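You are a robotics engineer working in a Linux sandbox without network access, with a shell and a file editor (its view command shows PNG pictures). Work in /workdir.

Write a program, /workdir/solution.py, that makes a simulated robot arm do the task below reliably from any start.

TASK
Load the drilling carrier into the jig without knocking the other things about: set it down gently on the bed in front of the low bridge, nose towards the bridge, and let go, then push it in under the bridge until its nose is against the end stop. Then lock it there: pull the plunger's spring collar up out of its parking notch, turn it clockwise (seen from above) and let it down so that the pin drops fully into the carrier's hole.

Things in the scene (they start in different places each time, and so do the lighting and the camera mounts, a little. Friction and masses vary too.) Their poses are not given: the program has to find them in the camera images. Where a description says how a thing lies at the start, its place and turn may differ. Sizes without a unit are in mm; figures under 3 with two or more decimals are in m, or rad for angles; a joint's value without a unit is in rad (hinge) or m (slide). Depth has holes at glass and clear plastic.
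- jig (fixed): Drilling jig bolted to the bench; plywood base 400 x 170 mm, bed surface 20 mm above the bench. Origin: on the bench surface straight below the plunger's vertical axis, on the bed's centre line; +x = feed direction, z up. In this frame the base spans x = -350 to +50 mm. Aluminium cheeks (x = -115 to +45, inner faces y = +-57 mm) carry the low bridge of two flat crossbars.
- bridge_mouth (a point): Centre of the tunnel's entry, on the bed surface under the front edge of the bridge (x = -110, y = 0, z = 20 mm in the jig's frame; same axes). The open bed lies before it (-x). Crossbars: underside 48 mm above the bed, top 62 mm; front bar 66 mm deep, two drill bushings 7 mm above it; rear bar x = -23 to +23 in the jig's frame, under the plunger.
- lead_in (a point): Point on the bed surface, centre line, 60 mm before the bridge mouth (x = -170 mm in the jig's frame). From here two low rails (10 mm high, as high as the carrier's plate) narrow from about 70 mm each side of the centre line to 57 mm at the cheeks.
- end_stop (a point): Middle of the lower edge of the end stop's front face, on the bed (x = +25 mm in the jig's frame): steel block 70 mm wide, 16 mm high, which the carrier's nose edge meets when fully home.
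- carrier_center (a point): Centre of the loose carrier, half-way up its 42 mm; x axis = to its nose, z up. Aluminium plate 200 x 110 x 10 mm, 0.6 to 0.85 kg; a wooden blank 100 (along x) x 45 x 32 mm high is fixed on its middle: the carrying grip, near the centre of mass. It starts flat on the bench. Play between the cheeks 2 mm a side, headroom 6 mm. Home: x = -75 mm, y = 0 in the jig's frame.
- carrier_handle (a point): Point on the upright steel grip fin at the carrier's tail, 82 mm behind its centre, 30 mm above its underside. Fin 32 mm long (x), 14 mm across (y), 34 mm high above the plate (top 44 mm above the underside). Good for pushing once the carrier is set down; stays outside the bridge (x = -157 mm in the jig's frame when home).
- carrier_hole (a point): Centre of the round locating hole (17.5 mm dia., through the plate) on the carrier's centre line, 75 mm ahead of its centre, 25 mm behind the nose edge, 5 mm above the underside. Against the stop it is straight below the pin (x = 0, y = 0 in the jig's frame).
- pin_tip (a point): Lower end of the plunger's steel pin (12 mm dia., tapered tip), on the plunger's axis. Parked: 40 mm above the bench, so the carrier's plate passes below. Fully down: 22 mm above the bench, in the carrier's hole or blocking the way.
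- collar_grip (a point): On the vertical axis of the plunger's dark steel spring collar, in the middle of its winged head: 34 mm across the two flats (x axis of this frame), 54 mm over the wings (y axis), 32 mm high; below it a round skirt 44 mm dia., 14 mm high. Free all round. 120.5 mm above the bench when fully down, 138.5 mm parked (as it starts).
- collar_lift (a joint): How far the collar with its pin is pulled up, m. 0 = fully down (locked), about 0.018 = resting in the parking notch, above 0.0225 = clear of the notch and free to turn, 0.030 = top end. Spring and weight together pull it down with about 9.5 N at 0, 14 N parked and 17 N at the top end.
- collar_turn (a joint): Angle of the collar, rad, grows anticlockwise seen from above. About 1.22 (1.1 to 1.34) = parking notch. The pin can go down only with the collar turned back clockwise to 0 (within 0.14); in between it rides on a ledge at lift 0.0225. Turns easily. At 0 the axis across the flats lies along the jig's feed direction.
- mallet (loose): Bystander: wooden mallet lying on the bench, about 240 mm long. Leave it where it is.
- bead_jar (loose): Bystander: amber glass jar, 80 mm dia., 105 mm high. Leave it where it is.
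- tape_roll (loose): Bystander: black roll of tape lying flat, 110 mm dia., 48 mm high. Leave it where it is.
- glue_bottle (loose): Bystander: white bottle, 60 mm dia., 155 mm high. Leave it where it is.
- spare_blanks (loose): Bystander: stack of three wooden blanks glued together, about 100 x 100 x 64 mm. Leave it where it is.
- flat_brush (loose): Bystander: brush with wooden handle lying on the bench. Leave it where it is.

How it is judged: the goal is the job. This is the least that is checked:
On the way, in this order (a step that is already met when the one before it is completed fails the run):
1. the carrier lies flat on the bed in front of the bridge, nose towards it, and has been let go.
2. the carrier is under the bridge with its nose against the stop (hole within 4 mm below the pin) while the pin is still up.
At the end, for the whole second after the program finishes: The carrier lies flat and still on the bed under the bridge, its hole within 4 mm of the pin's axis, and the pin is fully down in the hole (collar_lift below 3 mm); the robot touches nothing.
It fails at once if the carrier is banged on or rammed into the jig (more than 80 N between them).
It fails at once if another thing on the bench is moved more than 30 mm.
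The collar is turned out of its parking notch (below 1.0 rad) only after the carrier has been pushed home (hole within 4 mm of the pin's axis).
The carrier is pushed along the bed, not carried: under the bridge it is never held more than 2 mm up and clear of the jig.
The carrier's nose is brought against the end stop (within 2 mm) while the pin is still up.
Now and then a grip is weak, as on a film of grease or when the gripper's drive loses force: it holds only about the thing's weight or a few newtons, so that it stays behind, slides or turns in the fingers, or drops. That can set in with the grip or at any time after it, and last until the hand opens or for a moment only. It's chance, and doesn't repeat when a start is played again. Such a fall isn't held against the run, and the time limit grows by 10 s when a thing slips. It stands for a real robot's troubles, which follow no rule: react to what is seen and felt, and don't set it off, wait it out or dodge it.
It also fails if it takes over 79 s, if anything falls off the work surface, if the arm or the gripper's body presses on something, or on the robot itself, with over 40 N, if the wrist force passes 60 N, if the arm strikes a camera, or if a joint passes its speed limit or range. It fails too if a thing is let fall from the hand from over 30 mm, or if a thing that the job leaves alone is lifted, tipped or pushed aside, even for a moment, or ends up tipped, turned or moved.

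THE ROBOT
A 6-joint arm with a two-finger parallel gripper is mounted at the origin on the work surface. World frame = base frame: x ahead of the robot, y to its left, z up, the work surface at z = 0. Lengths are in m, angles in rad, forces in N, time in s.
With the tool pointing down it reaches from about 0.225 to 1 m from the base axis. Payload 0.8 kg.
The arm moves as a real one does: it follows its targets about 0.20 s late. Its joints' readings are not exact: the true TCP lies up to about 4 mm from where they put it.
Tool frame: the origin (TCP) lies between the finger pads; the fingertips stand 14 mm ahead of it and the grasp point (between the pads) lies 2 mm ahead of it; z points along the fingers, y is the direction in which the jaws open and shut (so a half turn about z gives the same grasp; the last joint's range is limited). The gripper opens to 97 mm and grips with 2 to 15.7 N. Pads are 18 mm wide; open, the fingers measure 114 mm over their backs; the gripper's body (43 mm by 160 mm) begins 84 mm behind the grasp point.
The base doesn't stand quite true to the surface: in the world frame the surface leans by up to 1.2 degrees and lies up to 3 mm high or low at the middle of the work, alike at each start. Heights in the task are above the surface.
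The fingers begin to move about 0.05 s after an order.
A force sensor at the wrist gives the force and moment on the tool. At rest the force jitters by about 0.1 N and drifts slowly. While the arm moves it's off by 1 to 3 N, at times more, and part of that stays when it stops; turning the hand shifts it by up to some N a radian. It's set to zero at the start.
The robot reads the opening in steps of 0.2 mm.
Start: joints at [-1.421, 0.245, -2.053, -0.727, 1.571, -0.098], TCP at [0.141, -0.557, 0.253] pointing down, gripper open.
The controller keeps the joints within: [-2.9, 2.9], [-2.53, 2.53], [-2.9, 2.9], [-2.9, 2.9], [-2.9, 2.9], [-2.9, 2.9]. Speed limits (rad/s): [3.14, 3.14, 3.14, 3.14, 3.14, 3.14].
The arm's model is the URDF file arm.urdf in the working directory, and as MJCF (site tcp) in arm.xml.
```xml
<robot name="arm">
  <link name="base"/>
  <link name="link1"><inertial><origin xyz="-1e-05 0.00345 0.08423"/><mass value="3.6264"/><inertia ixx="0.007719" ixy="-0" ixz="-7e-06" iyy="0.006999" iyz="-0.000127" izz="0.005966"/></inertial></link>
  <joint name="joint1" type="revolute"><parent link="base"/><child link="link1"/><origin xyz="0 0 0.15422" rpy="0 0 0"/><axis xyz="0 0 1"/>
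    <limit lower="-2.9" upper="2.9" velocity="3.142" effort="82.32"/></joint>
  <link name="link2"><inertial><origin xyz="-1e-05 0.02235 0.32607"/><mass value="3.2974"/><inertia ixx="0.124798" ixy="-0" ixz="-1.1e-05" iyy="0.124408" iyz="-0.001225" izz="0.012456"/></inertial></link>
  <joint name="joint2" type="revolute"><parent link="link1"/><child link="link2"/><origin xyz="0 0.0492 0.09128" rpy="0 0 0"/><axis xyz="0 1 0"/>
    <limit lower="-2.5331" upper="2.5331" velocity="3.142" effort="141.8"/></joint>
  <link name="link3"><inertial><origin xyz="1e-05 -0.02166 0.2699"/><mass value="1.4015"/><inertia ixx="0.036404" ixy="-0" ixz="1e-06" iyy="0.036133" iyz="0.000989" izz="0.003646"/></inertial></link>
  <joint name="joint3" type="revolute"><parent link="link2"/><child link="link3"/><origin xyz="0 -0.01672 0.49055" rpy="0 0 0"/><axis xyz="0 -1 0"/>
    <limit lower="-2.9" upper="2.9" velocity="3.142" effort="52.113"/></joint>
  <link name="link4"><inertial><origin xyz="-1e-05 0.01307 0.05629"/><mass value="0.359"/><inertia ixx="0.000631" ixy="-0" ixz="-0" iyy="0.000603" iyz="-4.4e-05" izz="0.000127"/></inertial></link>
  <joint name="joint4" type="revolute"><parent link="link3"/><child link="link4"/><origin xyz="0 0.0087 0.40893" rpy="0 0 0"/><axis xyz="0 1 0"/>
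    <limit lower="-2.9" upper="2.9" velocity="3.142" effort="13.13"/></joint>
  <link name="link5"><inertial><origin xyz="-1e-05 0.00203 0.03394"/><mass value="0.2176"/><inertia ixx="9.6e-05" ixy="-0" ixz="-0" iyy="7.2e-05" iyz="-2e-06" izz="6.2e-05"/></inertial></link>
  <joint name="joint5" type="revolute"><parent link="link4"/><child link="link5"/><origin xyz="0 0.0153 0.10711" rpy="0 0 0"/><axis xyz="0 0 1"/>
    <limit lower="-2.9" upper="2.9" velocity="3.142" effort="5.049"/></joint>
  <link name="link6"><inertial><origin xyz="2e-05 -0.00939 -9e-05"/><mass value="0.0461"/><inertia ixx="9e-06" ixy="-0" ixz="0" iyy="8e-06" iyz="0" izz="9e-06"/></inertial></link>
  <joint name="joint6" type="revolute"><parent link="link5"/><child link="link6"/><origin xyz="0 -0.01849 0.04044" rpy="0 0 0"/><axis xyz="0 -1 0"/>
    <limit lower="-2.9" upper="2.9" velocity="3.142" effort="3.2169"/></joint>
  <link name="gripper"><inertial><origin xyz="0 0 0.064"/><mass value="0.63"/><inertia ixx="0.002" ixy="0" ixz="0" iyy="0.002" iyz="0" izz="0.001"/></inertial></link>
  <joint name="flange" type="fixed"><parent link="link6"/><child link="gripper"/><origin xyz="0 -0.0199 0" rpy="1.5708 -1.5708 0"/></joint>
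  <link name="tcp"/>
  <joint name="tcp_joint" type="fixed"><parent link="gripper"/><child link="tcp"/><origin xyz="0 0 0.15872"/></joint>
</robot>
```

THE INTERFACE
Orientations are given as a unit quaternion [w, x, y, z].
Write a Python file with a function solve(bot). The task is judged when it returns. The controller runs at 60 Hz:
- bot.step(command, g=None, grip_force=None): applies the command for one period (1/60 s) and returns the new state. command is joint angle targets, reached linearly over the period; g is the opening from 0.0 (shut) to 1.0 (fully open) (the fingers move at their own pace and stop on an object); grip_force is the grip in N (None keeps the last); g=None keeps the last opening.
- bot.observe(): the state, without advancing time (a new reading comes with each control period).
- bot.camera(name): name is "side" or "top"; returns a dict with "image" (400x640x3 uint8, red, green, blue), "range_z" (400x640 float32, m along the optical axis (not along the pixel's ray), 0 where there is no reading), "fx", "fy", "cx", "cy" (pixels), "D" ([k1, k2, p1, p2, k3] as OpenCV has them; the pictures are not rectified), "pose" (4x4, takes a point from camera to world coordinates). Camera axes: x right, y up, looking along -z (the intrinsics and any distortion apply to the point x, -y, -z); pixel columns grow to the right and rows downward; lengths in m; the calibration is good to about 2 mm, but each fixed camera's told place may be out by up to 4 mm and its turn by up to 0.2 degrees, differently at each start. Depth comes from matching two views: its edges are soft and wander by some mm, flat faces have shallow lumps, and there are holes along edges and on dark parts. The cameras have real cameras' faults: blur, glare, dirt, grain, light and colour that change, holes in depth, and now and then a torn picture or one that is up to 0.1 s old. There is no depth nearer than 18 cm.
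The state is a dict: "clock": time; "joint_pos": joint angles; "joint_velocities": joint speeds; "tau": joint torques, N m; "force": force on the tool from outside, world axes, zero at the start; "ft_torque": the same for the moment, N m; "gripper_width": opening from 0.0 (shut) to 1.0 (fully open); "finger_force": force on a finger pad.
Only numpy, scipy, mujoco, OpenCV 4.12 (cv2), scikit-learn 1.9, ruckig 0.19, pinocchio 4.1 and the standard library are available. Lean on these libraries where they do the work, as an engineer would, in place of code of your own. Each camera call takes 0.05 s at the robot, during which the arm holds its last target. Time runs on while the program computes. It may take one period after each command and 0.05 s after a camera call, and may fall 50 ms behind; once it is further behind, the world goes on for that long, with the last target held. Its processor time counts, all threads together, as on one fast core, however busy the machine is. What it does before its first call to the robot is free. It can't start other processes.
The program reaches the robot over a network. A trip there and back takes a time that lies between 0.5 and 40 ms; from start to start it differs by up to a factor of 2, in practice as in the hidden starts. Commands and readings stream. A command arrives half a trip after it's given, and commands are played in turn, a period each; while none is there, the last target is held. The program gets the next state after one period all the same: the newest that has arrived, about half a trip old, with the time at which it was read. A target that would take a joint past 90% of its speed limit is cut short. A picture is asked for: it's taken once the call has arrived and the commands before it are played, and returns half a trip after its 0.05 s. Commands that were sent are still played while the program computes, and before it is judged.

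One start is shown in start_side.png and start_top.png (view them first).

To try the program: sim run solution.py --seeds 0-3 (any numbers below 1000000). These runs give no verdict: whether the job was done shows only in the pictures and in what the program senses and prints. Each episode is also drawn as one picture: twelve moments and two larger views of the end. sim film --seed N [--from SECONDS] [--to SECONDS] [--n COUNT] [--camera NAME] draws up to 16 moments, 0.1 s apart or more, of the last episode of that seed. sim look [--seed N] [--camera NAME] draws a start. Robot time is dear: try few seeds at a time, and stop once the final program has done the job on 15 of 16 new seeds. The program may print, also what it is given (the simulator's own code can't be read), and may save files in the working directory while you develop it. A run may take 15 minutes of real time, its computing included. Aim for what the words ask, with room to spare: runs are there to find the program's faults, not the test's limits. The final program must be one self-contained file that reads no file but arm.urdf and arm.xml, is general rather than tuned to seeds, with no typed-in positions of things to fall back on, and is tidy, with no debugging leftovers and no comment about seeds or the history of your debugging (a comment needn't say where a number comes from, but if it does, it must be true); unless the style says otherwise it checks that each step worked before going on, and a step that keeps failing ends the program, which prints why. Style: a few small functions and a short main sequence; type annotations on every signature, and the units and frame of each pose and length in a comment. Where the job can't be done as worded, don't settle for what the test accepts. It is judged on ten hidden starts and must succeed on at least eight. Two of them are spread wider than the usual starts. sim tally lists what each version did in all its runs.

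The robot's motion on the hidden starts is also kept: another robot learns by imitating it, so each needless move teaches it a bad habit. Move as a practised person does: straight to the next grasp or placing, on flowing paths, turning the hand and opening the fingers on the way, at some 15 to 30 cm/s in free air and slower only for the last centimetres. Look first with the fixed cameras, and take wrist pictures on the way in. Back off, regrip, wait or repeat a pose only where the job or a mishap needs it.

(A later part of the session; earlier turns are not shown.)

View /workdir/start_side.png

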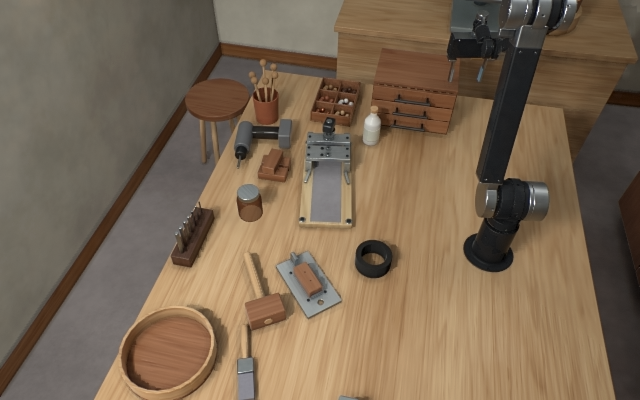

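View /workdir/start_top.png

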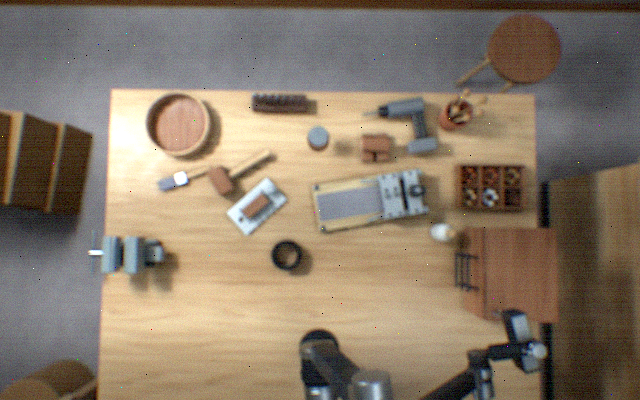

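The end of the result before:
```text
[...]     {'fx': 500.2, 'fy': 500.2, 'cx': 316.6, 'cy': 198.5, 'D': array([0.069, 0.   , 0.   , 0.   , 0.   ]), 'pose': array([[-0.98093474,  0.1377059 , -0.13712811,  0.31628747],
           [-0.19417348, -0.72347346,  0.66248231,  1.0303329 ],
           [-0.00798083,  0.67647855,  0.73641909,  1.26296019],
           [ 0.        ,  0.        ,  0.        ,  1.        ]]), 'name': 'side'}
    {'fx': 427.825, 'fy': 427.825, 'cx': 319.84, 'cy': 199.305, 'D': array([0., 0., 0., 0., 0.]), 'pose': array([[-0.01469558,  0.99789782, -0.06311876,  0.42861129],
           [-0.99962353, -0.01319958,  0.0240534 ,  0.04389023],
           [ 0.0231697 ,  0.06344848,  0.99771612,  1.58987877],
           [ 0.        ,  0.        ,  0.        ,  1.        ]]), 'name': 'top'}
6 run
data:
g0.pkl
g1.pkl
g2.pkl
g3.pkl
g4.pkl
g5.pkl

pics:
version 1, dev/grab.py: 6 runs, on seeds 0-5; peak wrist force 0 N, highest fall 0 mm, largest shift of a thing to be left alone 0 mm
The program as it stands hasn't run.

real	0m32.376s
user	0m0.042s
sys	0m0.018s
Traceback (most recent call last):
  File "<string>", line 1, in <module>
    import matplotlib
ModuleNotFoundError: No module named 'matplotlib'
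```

```bash
cd /workdir; cat > dev/v.py <<'E'
import numpy as np, pickle, cv2
def load(k): return pickle.load(open(f'/workdir/data/g{k}.pkl','rb'))
def cloud(c):
    h,w=c['range_z'].shape
    u,v=np.meshgrid(np.arange(w),np.arange(h))
    K=np.array([[c['fx'],0,c['cx']],[0,c['fy'],c['cy']],[0,0,1]])
    n=cv2.undistortPoints(np.stack([u,v],-1).reshape(-1,1,2).astype(np.float64),K,c['D']).reshape(h,w,2)
    z=c['range_z']
    P=np.stack([n[...,0]*z,-n[...,1]*z,-z],-1)
    return P@c['pose'][:3,:3].T+c['pose'][:3,3]
if __name__=='__main__':
    rows=[]
    for k in range(6):
        d=load(k); rows.append(np.hstack([d[0]['image'],d[1]['image']]))
    cv2.imwrite('/tmp/a.png',np.vstack(rows[1:5])[...,::-1])
    d=load(0); ims=[]
    for c in d[:2]:
        P=cloud(c); h=np.clip((P[...,2]+0.02)/0.16,0,1)
        im=cv2.applyColorMap((h*255).astype(np.uint8),cv2.COLORMAP_TURBO); im[c['range_z']==0]=0
        a=np.hstack([c['image'][100:340,220:440,::-1],im[100:340,220:440]])
        ims.append(cv2.resize(a,None,fx=3.5,fy=3.5,interpolation=cv2.INTER_NEAREST))
    cv2.imwrite('/tmp/b.png',np.vstack(ims))
E
python dev/v.py
```

View /tmp/a.png

View /tmp/b.png

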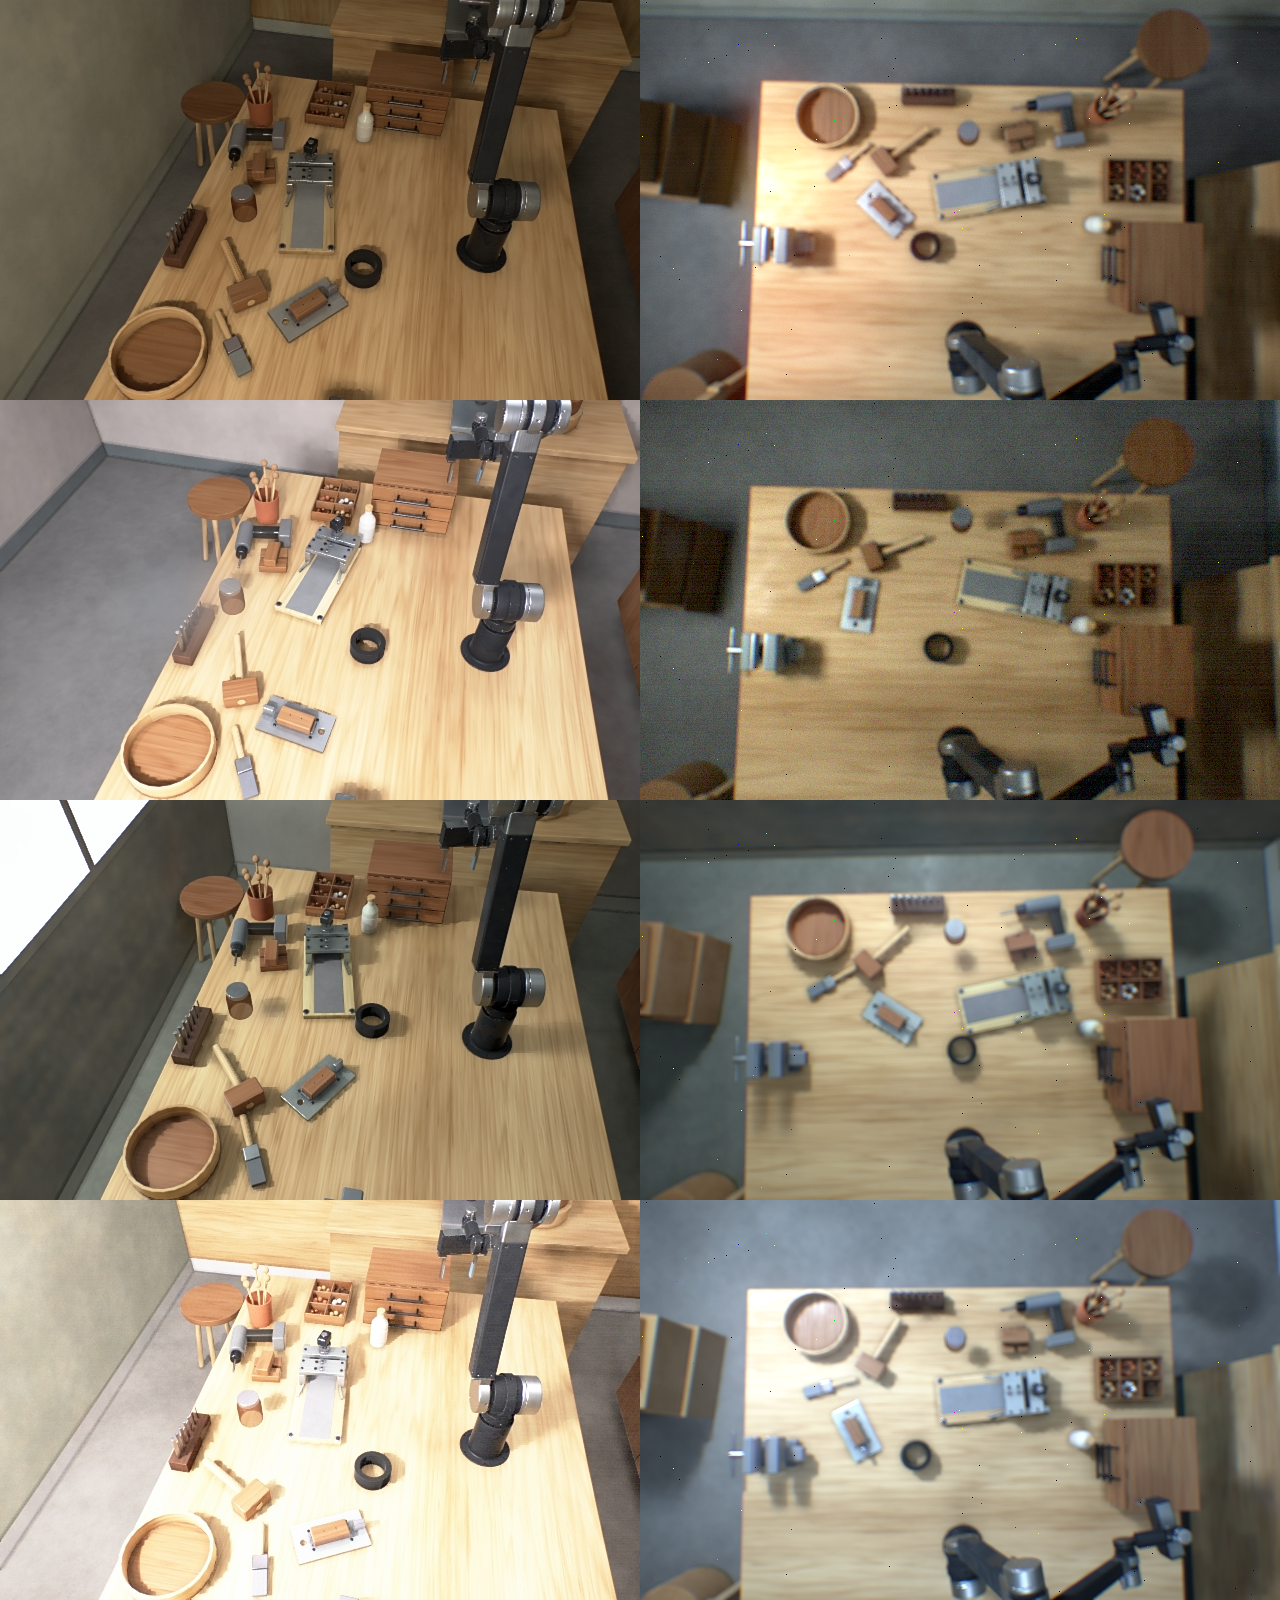

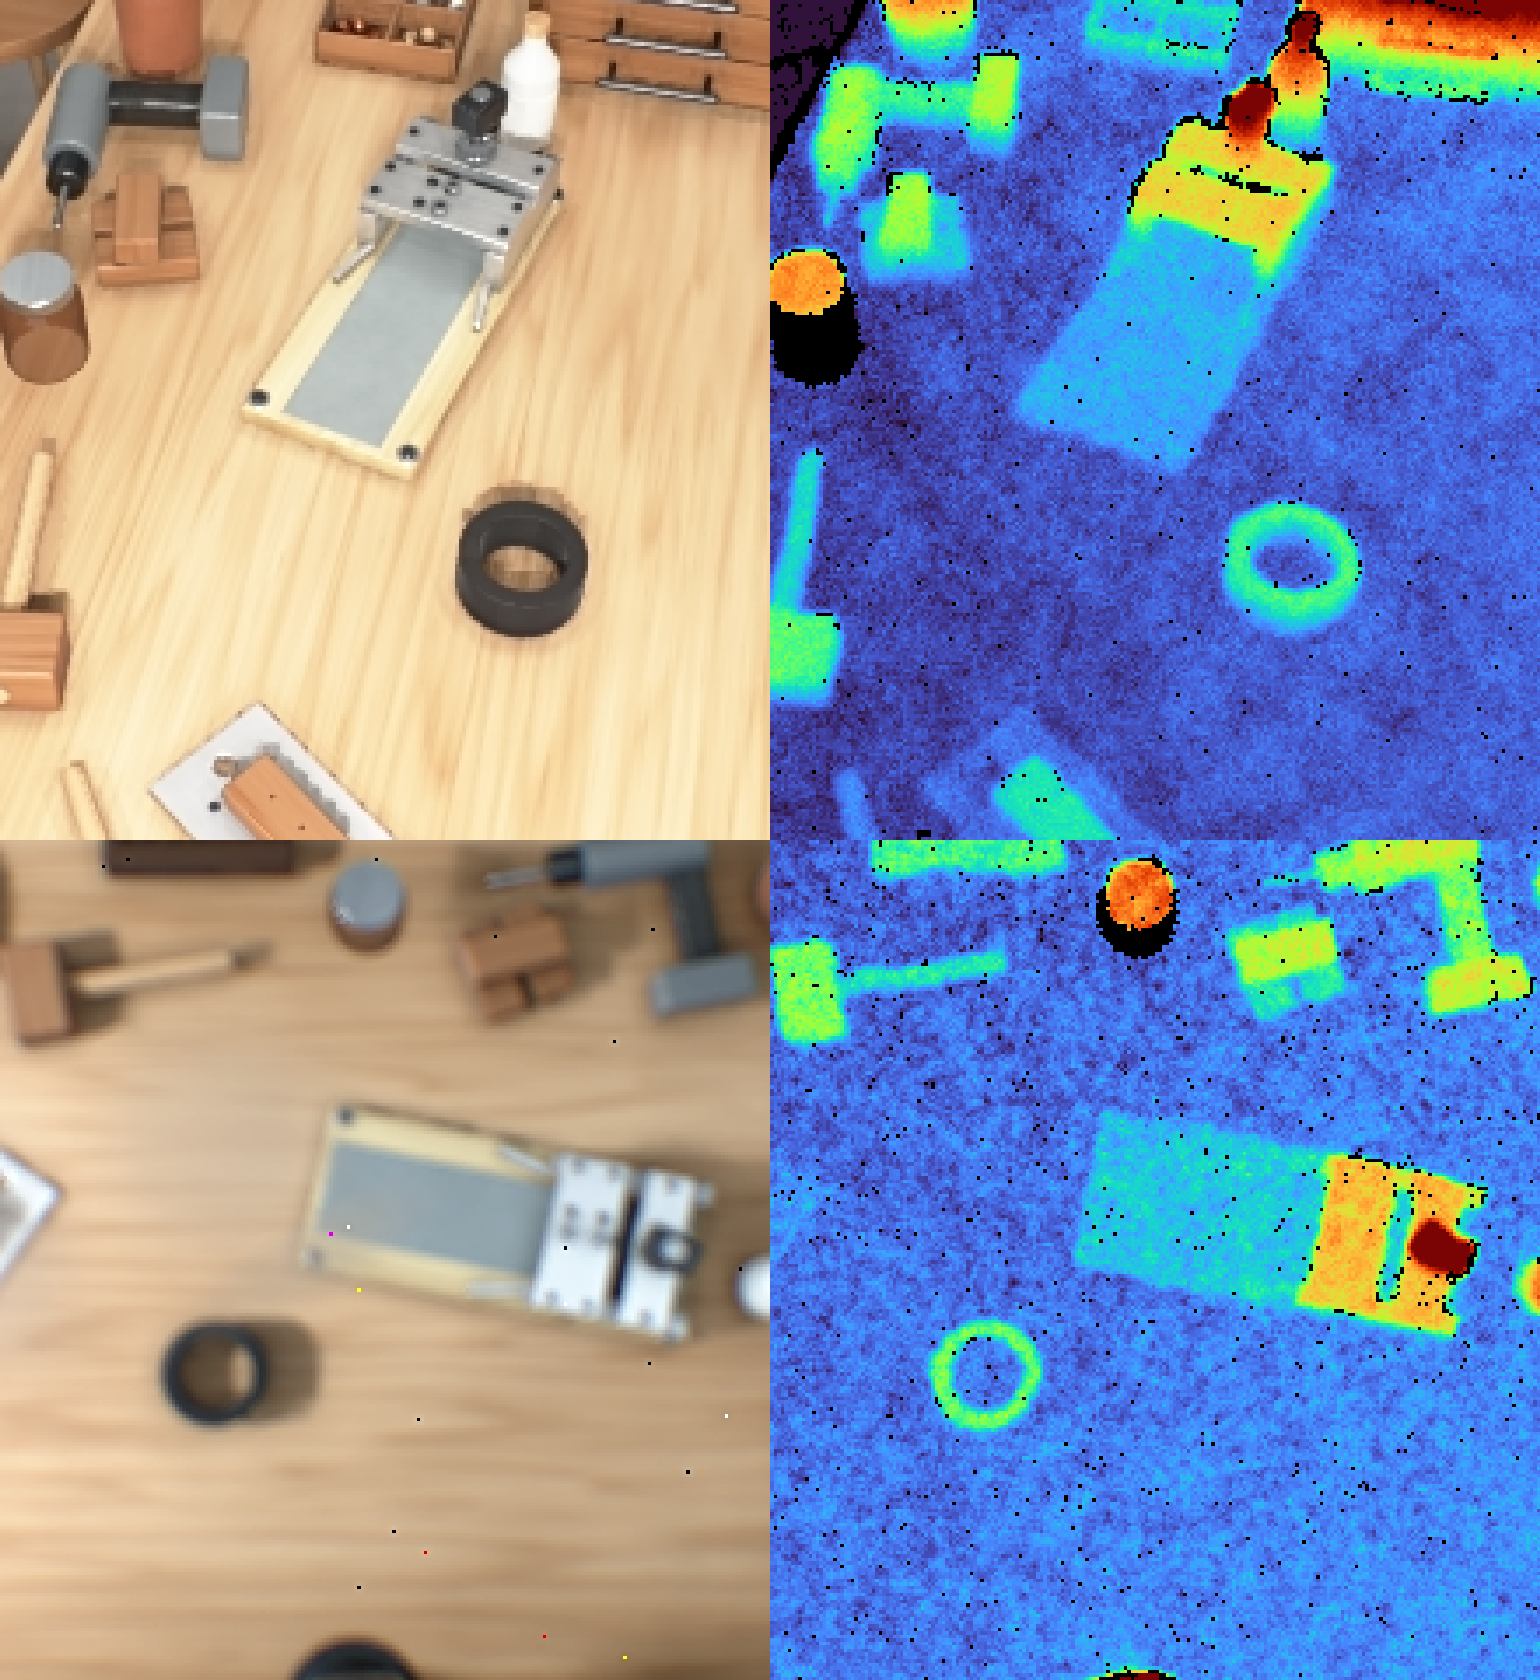

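```bash
cd /workdir; cat > dev/p1.py <<'E'
import sys; sys.path.insert(0,'dev')
from v import *
np.set_printoptions(precision=4,suppress=True)
for k in range(6):
    d=load(k)
    for j,n in enumerate(('side','top')):
        Z=np.stack([c['range_z'] for c in d[j::2]])
        c=dict(d[j]); c['range_z']=np.median(Z,0)
        P=cloud(c); m=(c['range_z']>0)&(P[...,0]>0.1)&(P[...,0]<0.8)&(abs(P[...,1])<0.55)&(abs(P[...,2])<0.03)
        Q=P[m]; w=np.ones(len(Q),bool)
        for t in (0.012,0.008,0.006,0.006):
            A=np.c_[Q[:,0]-0.45,Q[:,1],np.ones(len(Q))]; co=np.linalg.lstsq(A[w],Q[w,2],rcond=None)[0]; r=Q[:,2]-A@co; w=abs(r)<t
        ok=m&(Z>0).all(0)
        print(k,n,np.degrees(co[:2]),co[2]*1e3,'res',r[w].std()*1e3,'temporal',np.median(Z[:,ok].std(0,ddof=1))*1e3, [round(float(np.median((z-c['range_z'])[ok])*1e3),2) for z in Z])
        if k<2:
            R=P[...,2]-(co[0]*(P[...,0]-.45)+co[1]*P[...,1]+co[2])
            cv2.imwrite(f'/tmp/r{k}{j}.png',cv2.applyColorMap((np.clip(R/0.02+.5,0,1)*255).astype(np.uint8),cv2.COLORMAP_TURBO))
cv2.imwrite('/tmp/a.png',np.vstack([np.hstack([cv2.imread(f'/tmp/r{k}{j}.png') for j in (0,1)]) for k in (0,1)]))
d=load(2); cv2.imwrite('/tmp/b.png',np.hstack([cv2.resize(d[0]['image'][0:130,420:580,::-1],None,fx=5,fy=5,interpolation=cv2.INTER_CUBIC),cv2.resize(d[0]['image'][240:370,220:380,::-1],None,fx=5,fy=5,interpolation=cv2.INTER_CUBIC)]))
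E
python dev/p1.py
```

View /tmp/a.png

View /tmp/b.png

```text
0 side [-0.6704 -0.4521] -3.788637109934684 res 2.309102168421693 temporal 3.60983 [0.05, -0.06, -0.01, 0.02]
0 top [-0.462  -0.4831] 3.890247073199075 res 2.772728980626994 temporal 4.75644 [-0.04, 0.1, -0.05, -0.01]
1 side [-0.5313 -0.7888] 4.038902743875373 res 2.3023847524466645 temporal 3.612569 [0.0, -0.03, 0.03, -0.0]
1 top [-0.4398 -0.6804] 7.749646152058967 res 2.827802207173151 temporal 4.8997803 [0.03, 0.09, -0.09, -0.02]
2 side [-0.2453 -0.522 ] 0.9986763445494721 res 2.340586637774501 temporal 3.7580016 [-0.03, 0.06, 0.06, -0.08]
2 top [-0.2691 -0.5573] 3.997108118199235 res 2.838964025654577 temporal 4.905516 [-0.04, 0.05, -0.04, 0.03]
3 side [-0.5246 -0.5676] 3.2134428622618114 res 2.2989964003327974 temporal 3.6244588 [-0.01, -0.1, 0.07, 0.04]
3 top [-0.5121 -0.3288] 2.8080505231007824 res 2.8291120342946408 temporal 4.92848 [-0.02, -0.09, 0.11, -0.01]
4 side [-0.3752 -0.4565] -3.0839224716163542 res 2.402504627667985 temporal 3.7006774 [0.02, -0.05, -0.01, 0.03]
4 top [-0.4526 -0.528 ] 1.109594671675341 res 2.826302645634144 temporal 4.8679028 [-0.02, 0.04, -0.04, 0.02]
5 side [-0.52   -0.4608] -2.4493111033681423 res 2.3002561956079046 temporal 3.6611028 [0.07, -0.04, -0.08, 0.04]
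5 top [-0.4675 -0.5692] 1.118789474680308 res 2.826532958481995 temporal 4.9398894 [-0.01, -0.09, 0.06, 0.04]
```

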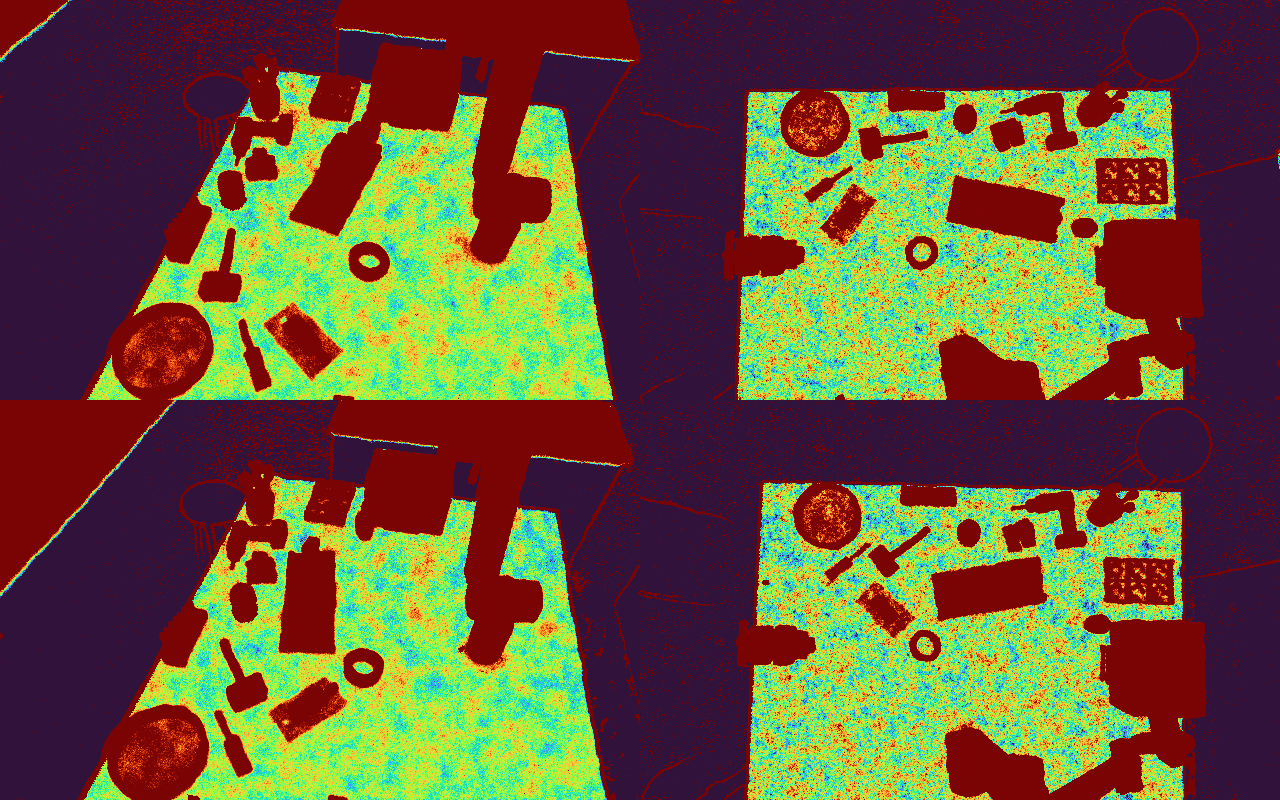

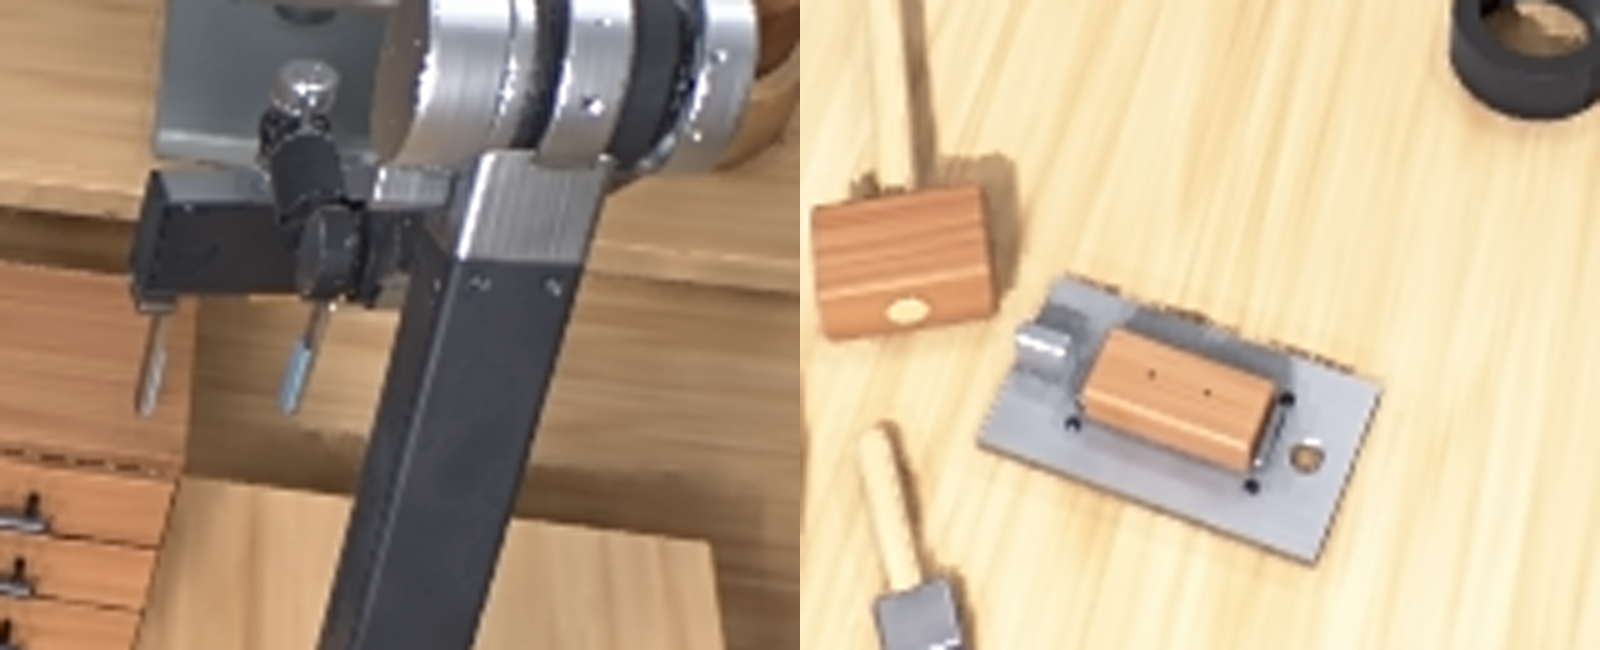

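```bash
cd /workdir; cat > dev/per.py <<'E'
import cv2, numpy as np
from scipy.optimize import least_squares
from scipy.spatial.transform import Rotation
JIG=np.array([[-.35,.05,-.085,.085,.02],[-.115,.045,.057,.073,.068],[-.115,.045,-.073,-.057,.068],
 [-.11,-.044,-.073,.073,.082],[-.023,.023,-.073,.073,.082],[-.02,.02,-.02,.02,.1545]])
CAR=np.array([[-.1,.1,-.055,.055,.01],[-.05,.05,-.0225,.0225,.042],[-.098,-.066,-.007,.007,.044]])
CELL=.004; LO=np.array([.1,-.7]); SH=(225,350)
def cloud(shots):
    c=shots[0]; Z=np.stack([s['range_z'] for s in shots]); z=np.median(Z,0); v,u=np.nonzero((Z>0).all(0))
    K=np.array([[c['fx'],0,c['cx']],[0,c['fy'],c['cy']],[0,0,1]])
    n=cv2.undistortPoints(np.c_[u,v].astype(np.float32)[:,None],K,c['D'])[:,0]
    P=(np.c_[n[:,0],-n[:,1],-np.ones(len(n))]*z[v,u,None])@c['pose'][:3,:3].T+c['pose'][:3,3]
    return P[(P[:,0]>.1)&(P[:,0]<1)&(abs(P[:,1])<.7)&(P[:,2]>-.04)&(P[:,2]<.3)]
def level(P):
    Q=P[::7]; A=np.c_[Q[:,:2],np.ones(len(Q))]; co=np.zeros(3)
    for t in (.025,.012,.008,.006,.006):
        w=abs(Q[:,2]-A@co)<t; co=np.linalg.lstsq(A[w],Q[w,2],rcond=None)[0]
    n=np.array([-co[0],-co[1],1]); R=Rotation.align_vectors([n],[[0,0,1]])[0].as_matrix()
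    return (P-[0,0,co[2]])@R
def hmap(P):
    ij=((P[:,:2]-LO)/CELL).astype(int); ok=((ij>=0)&(ij<SH)).all(1)
    H=np.full(SH,-1,np.float32); np.maximum.at(H,tuple(ij[ok].T),P[ok,2].astype(np.float32)); return H
E
cat > dev/p2.py <<'E'
import sys; sys.path.insert(0,'dev')
from v import load
from per import *
rows=[]
for k in (0,2,3):
    d=load(k); r=[]
    for j in (0,1):
        H=hmap(level(cloud(d[j:6:2])))[50:180,70:300]
        im=cv2.applyColorMap((np.clip((H+.01)/.12,0,1)*255).astype(np.uint8),cv2.COLORMAP_TURBO); im[H<-.5]=0
        r.append(cv2.resize(im,None,fx=4,fy=4,interpolation=0))
    rows.append(np.hstack(r))
cv2.imwrite('/tmp/a.png',np.vstack(rows))
E
python dev/p2.py
```

View /tmp/a.png

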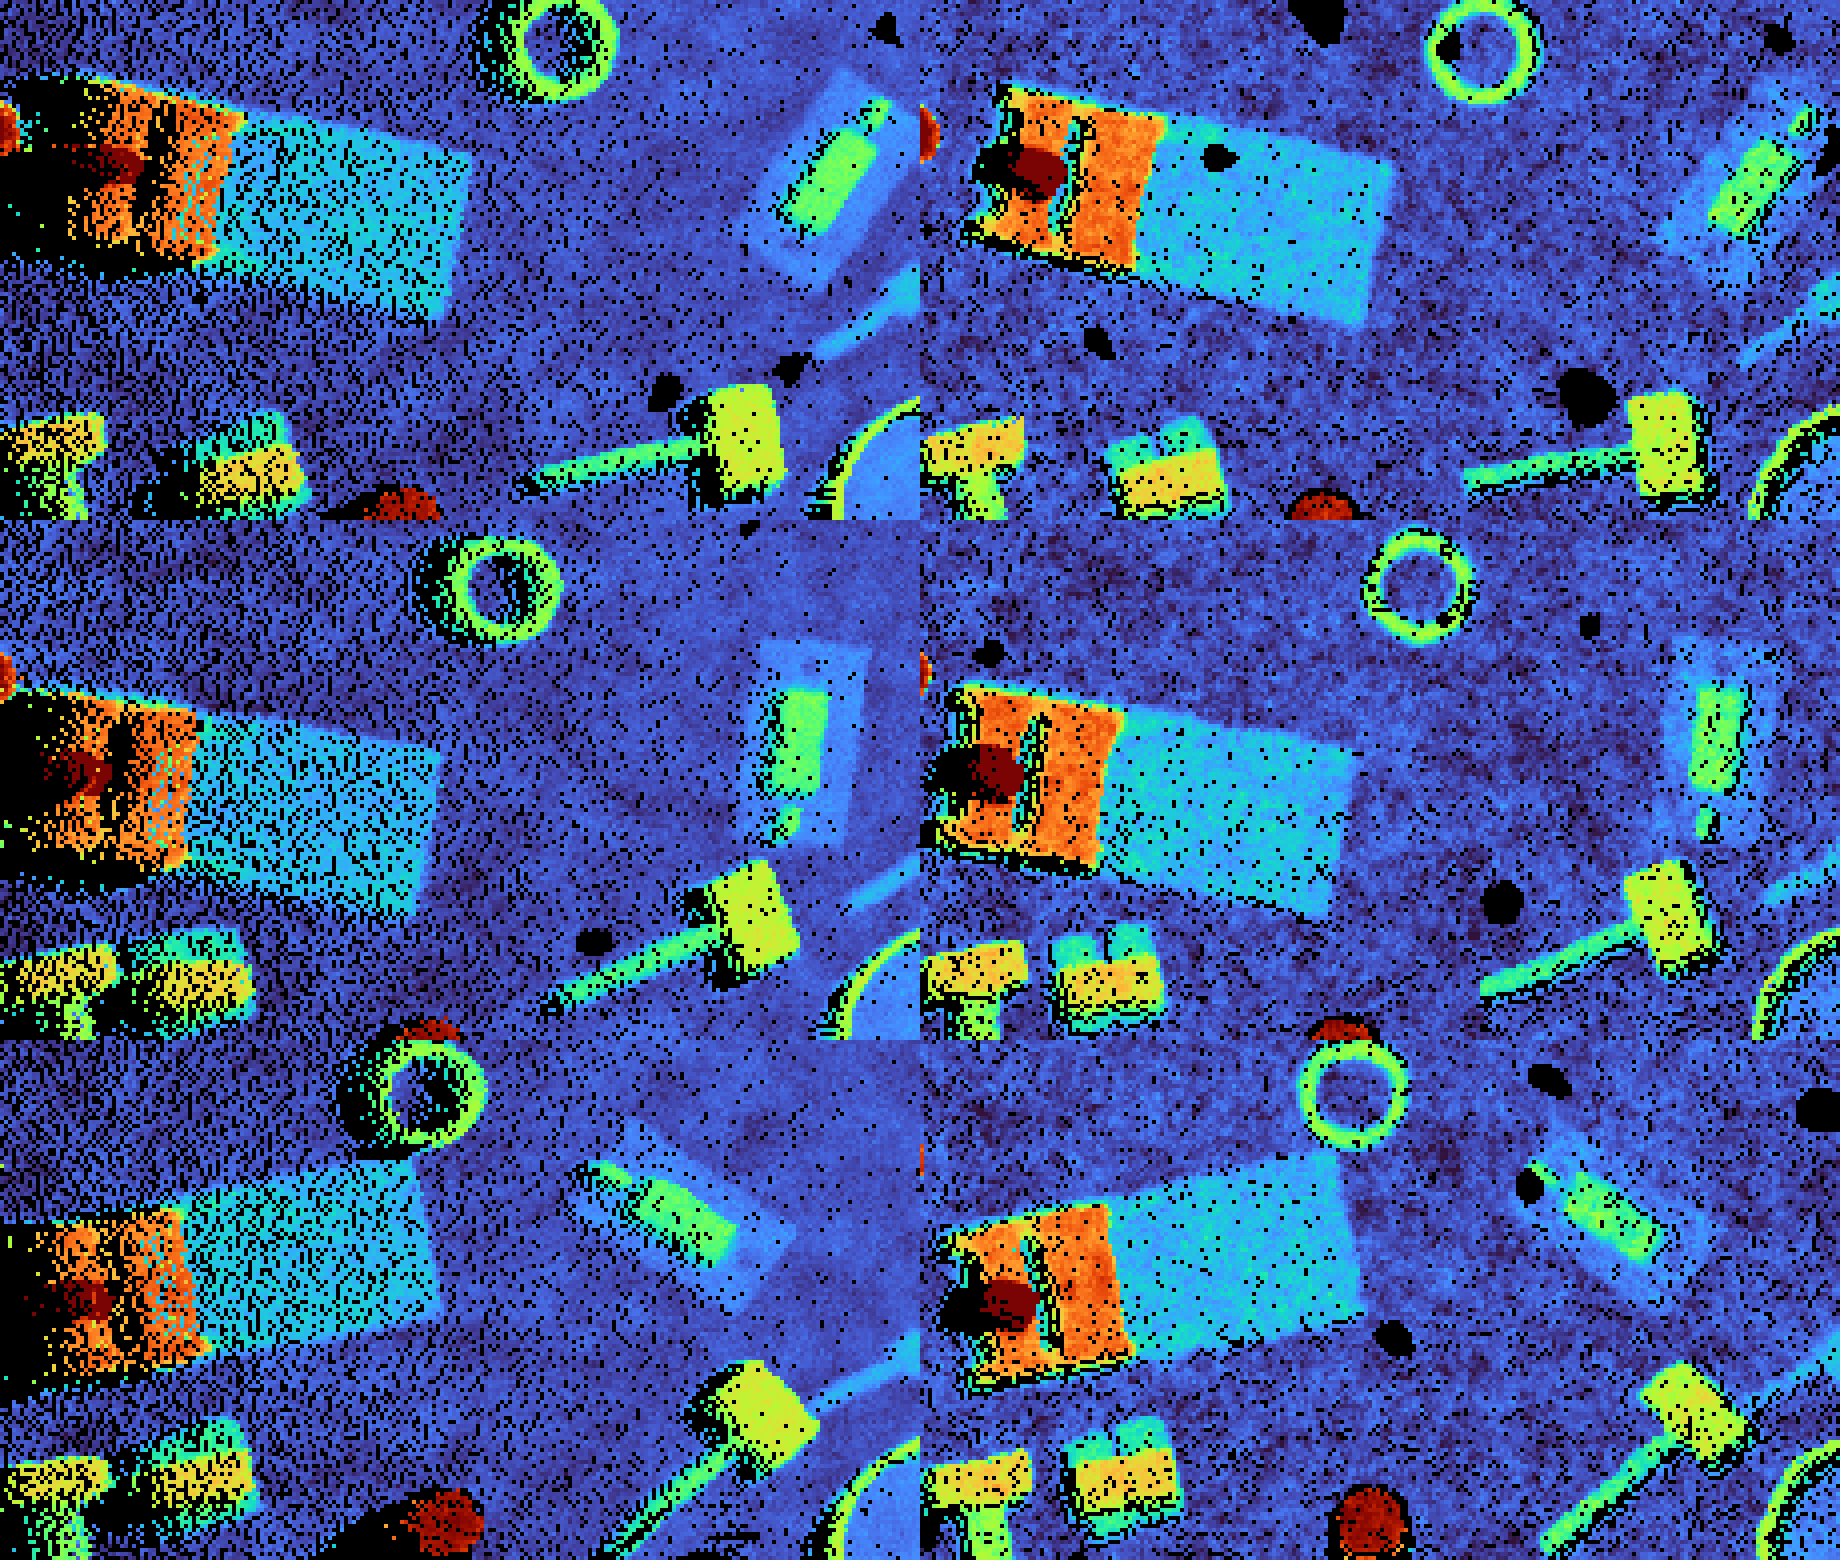

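```bash
cd /workdir; cat >> dev/per.py <<'E'
def cloud(shots):
    c=shots[0]; Z=np.stack([s['range_z'] for s in shots]); n=(Z>0).sum(0); z=Z.sum(0)/np.maximum(n,1)
    v,u=np.nonzero((n>0)&(Z.max(0)-z<.015))
    K=np.array([[c['fx'],0,c['cx']],[0,c['fy'],c['cy']],[0,0,1]])
    n=cv2.undistortPoints(np.c_[u,v].astype(np.float32)[:,None],K,c['D'])[:,0]
    P=(np.c_[n[:,0],-n[:,1],-np.ones(len(n))]*z[v,u,None])@c['pose'][:3,:3].T+c['pose'][:3,3]
    return P[(P[:,0]>.1)&(P[:,0]<1)&(abs(P[:,1])<.7)&(P[:,2]>-.04)&(P[:,2]<.3)]
def hmap(P):
    ij=((P[:,:2]-LO)/CELL).astype(int); ok=((ij>=0)&(ij<SH)).all(1)
    H=np.full(SH,-1,np.float32); np.maximum.at(H,tuple(ij[ok].T),P[ok,2].astype(np.float32))
    return np.where(H<-.5,cv2.medianBlur(H,3),H)
def top(B,xy):
    ins=(xy[:,None,0]>=B[:,0])&(xy[:,None,0]<=B[:,1])&(xy[:,None,1]>=B[:,2])&(xy[:,None,1]<=B[:,3])
    return (ins*B[:,4]).max(1)
def search(H,B,step,tol):
    xs=np.arange(B[0,0]-.012,B[0,1]+.015,step); ny=int((B[0,3]+.015)/step); ys=np.arange(-ny,ny+1)*step
    xy=np.stack(np.meshgrid(xs,ys),-1).reshape(-1,2); t=top(B,xy); h0=top(B,np.zeros((1,2)))[0]
    near=cv2.erode((abs(cv2.medianBlur(H,3)-h0)<tol).astype(np.uint8),np.ones((3,3),np.uint8))
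    c=np.argwhere(near[::2,::2])*2+60; Hp=np.pad(H,60,constant_values=-1); f=Hp.ravel(); base=c@[Hp.shape[1],1]
    res=[]
    for yaw in np.radians(np.arange(0,360,5)):
        R=np.array([[np.cos(yaw),-np.sin(yaw)],[np.sin(yaw),np.cos(yaw)]])
        o=np.rint(xy@R.T/CELL).astype(int)@[Hp.shape[1],1]
        cost=np.minimum(abs(f[base[:,None]+o]-t),.02).mean(1); i=cost.argmin()
        res.append((cost[i],*(LO+(c[i]-60+.5)*CELL),yaw))
    res=np.array(res); b=res[res[:,0].argmin()]
    far=(np.hypot(*(res[:,1:3]-b[1:3]).T)>.04)|(np.cos(res[:,3]-b[3])<0)
    return b,res[far,0].min(),len(c)
def sdf(B,p):
    dx=np.maximum(B[:,0]-p[:,:1],p[:,:1]-B[:,1]); dy=np.maximum(B[:,2]-p[:,1:2],p[:,1:2]-B[:,3]); dz=p[:,2:]-B[:,4]
    out=np.sqrt(np.maximum(dx,0)**2+np.maximum(dy,0)**2+np.maximum(dz,0)**2)
    return np.minimum((out+np.minimum(np.maximum(np.maximum(dx,dy),dz),0)).min(1),p[:,2])
def loc(P,x): return (P-[x[0],x[1],0])@Rotation.from_euler('z',x[2]).as_matrix()
def refine(P,B,x):
    p=loc(P,x); m=(p[:,0]>B[0,0]-.02)&(p[:,0]<B[0,1]+.02)&(abs(p[:,1])<B[0,3]+.02); Q=P[m]
    r=least_squares(lambda x:sdf(B,loc(Q,x)),x,loss='cauchy',f_scale=.004,x_scale=[1,1,10],diff_step=None,ftol=1e-5,xtol=1e-4)
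    return r.x,r.nfev
E
cat > dev/p3.py <<'E'
import sys,time; sys.path.insert(0,'dev')
from v import load
from per import *
np.set_printoptions(precision=1,suppress=True)
acc={}
for k in range(6):
    d=load(k); t=time.process_time(); Ps=[level(cloud(d[j:6:2])) for j in (0,1)]; H=hmap(np.vstack(Ps)); print('t',time.process_time()-t)
    for n,B,st in (('jig',JIG,.016),('car',CAR,.01)):
        t=time.process_time();b,c2,nc=search(H,B,st,.008); t1=time.process_time()
        xs=[refine(P,B,b[1:]) for P in Ps]
        S=[1e3,1e3,57.3]
        print(k,n,b*[1e3,1e3,1e3,57.3],round(c2*1e3,1),nc,xs[0][0]*S,'top-side',(xs[1][0]-xs[0][0])*S,xs[0][1],round(t1-t,2),round(time.process_time()-t1,2))
        for j in (0,1): acc.setdefault((n,j),[]).append(loc(Ps[j],xs[j][0]))
ims=[]
for (n,j),L in acc.items():
    p=np.vstack(L); x0=-.37 if n=='jig' else -.22; im=np.zeros((440,900,3),np.uint8); p=p[p[:,2].argsort()]
    col=cv2.applyColorMap((np.clip((p[:,2]+.01)/(.18 if n=='jig' else .06),0,1)*255).astype(np.uint8)[:,None],cv2.COLORMAP_TURBO)[:,0]
    u=((p[:,0]-x0)*2000).astype(int); v=((.11-p[:,1])*2000).astype(int); m=(u>=0)&(u<899)&(v>=0)&(v<439)
    for a in (0,1):
      for b in (0,1): im[v[m]+a,u[m]+b]=col[m]
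    for B in (JIG if n=='jig' else CAR): cv2.rectangle(im,(int((B[0]-x0)*2000),int((.11-B[2])*2000)),(int((B[1]-x0)*2000),int((.11-B[3])*2000)),(255,255,255),1)
    ims.append(im)
cv2.imwrite('/tmp/a.png',np.vstack([np.hstack(ims[:2]),np.hstack(ims[2:])]))
E
OMP_NUM_THREADS=1 OPENBLAS_NUM_THREADS=1 python dev/p3.py
```

View /tmp/a.png

```text
t 0.21006219300000006
0 jig [   5.6  470.  -306.   260. ] 12.9 25 [ 462.4 -308.3  257.4] top-side [8.9 3.5 0.4] 7 0.01 0.11
0 car [  3.6 478.  414.  325. ] 4.0 191 [480.6 410.3 325.1] top-side [ 7.3  3.1 -1.5] 6 0.03 0.06
t 0.1507050459999999
1 jig [   5.  590. -226.  280.] 12.8 22 [ 588.9 -222.8  280.7] top-side [ 0.7  0.8 -0.2] 7 0.01 0.1
1 car [  4. 478. 310.  45.] 4.3 182 [475.4 309.5  47.8] top-side [ 0.5 -0.6 -0.7] 8 0.03 0.05
t 0.17280255700000002
2 jig [   5.6  550.  -338.   260. ] 11.8 21 [ 551.2 -341.5  259.4] top-side [-2.7 -3.4  0. ] 5 0.01 0.09
2 car [  4. 526. 374. 175.] 4.0 229 [521.9 379.1 172.7] top-side [-1.  -1.4 -0.1] 6 0.05 0.06
t 0.29604266499999987
3 jig [   5.4  558.  -330.   280. ] 11.0 21 [ 562.2 -340.4  281.3] top-side [-0.4  7.5 -0.2] 7 0.01 0.12
3 car [  3.7 478.  270.   55. ] 4.3 211 [480.3 262.7  56.7] top-side [-1.7  8.8 -0.4] 7 0.05 0.06
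t 0.2587370879999997
4 jig [   5.1  550.  -266.   275. ] 12.1 30 [ 556.  -267.7  275. ] top-side [-4.7  4.8 -0.4] 7 0.01 0.12
4 car [  3.5 414.  382.   25. ] 3.9 185 [418.1 384.8  26.3] top-side [-1.   3.2  1.2] 9 0.04 0.08
t 0.272152964
5 jig [   5.8  574.  -226.   265. ] 12.8 21 [ 573.  -230.2  262.9] top-side [-4.2  1.5 -0.2] 7 0.01 0.12
5 car [  3.9 430.  390.   95. ] 4.0 216 [431.9 390.1  95.6] top-side [-2.  -2.   0.8] 6 0.04 0.06
```

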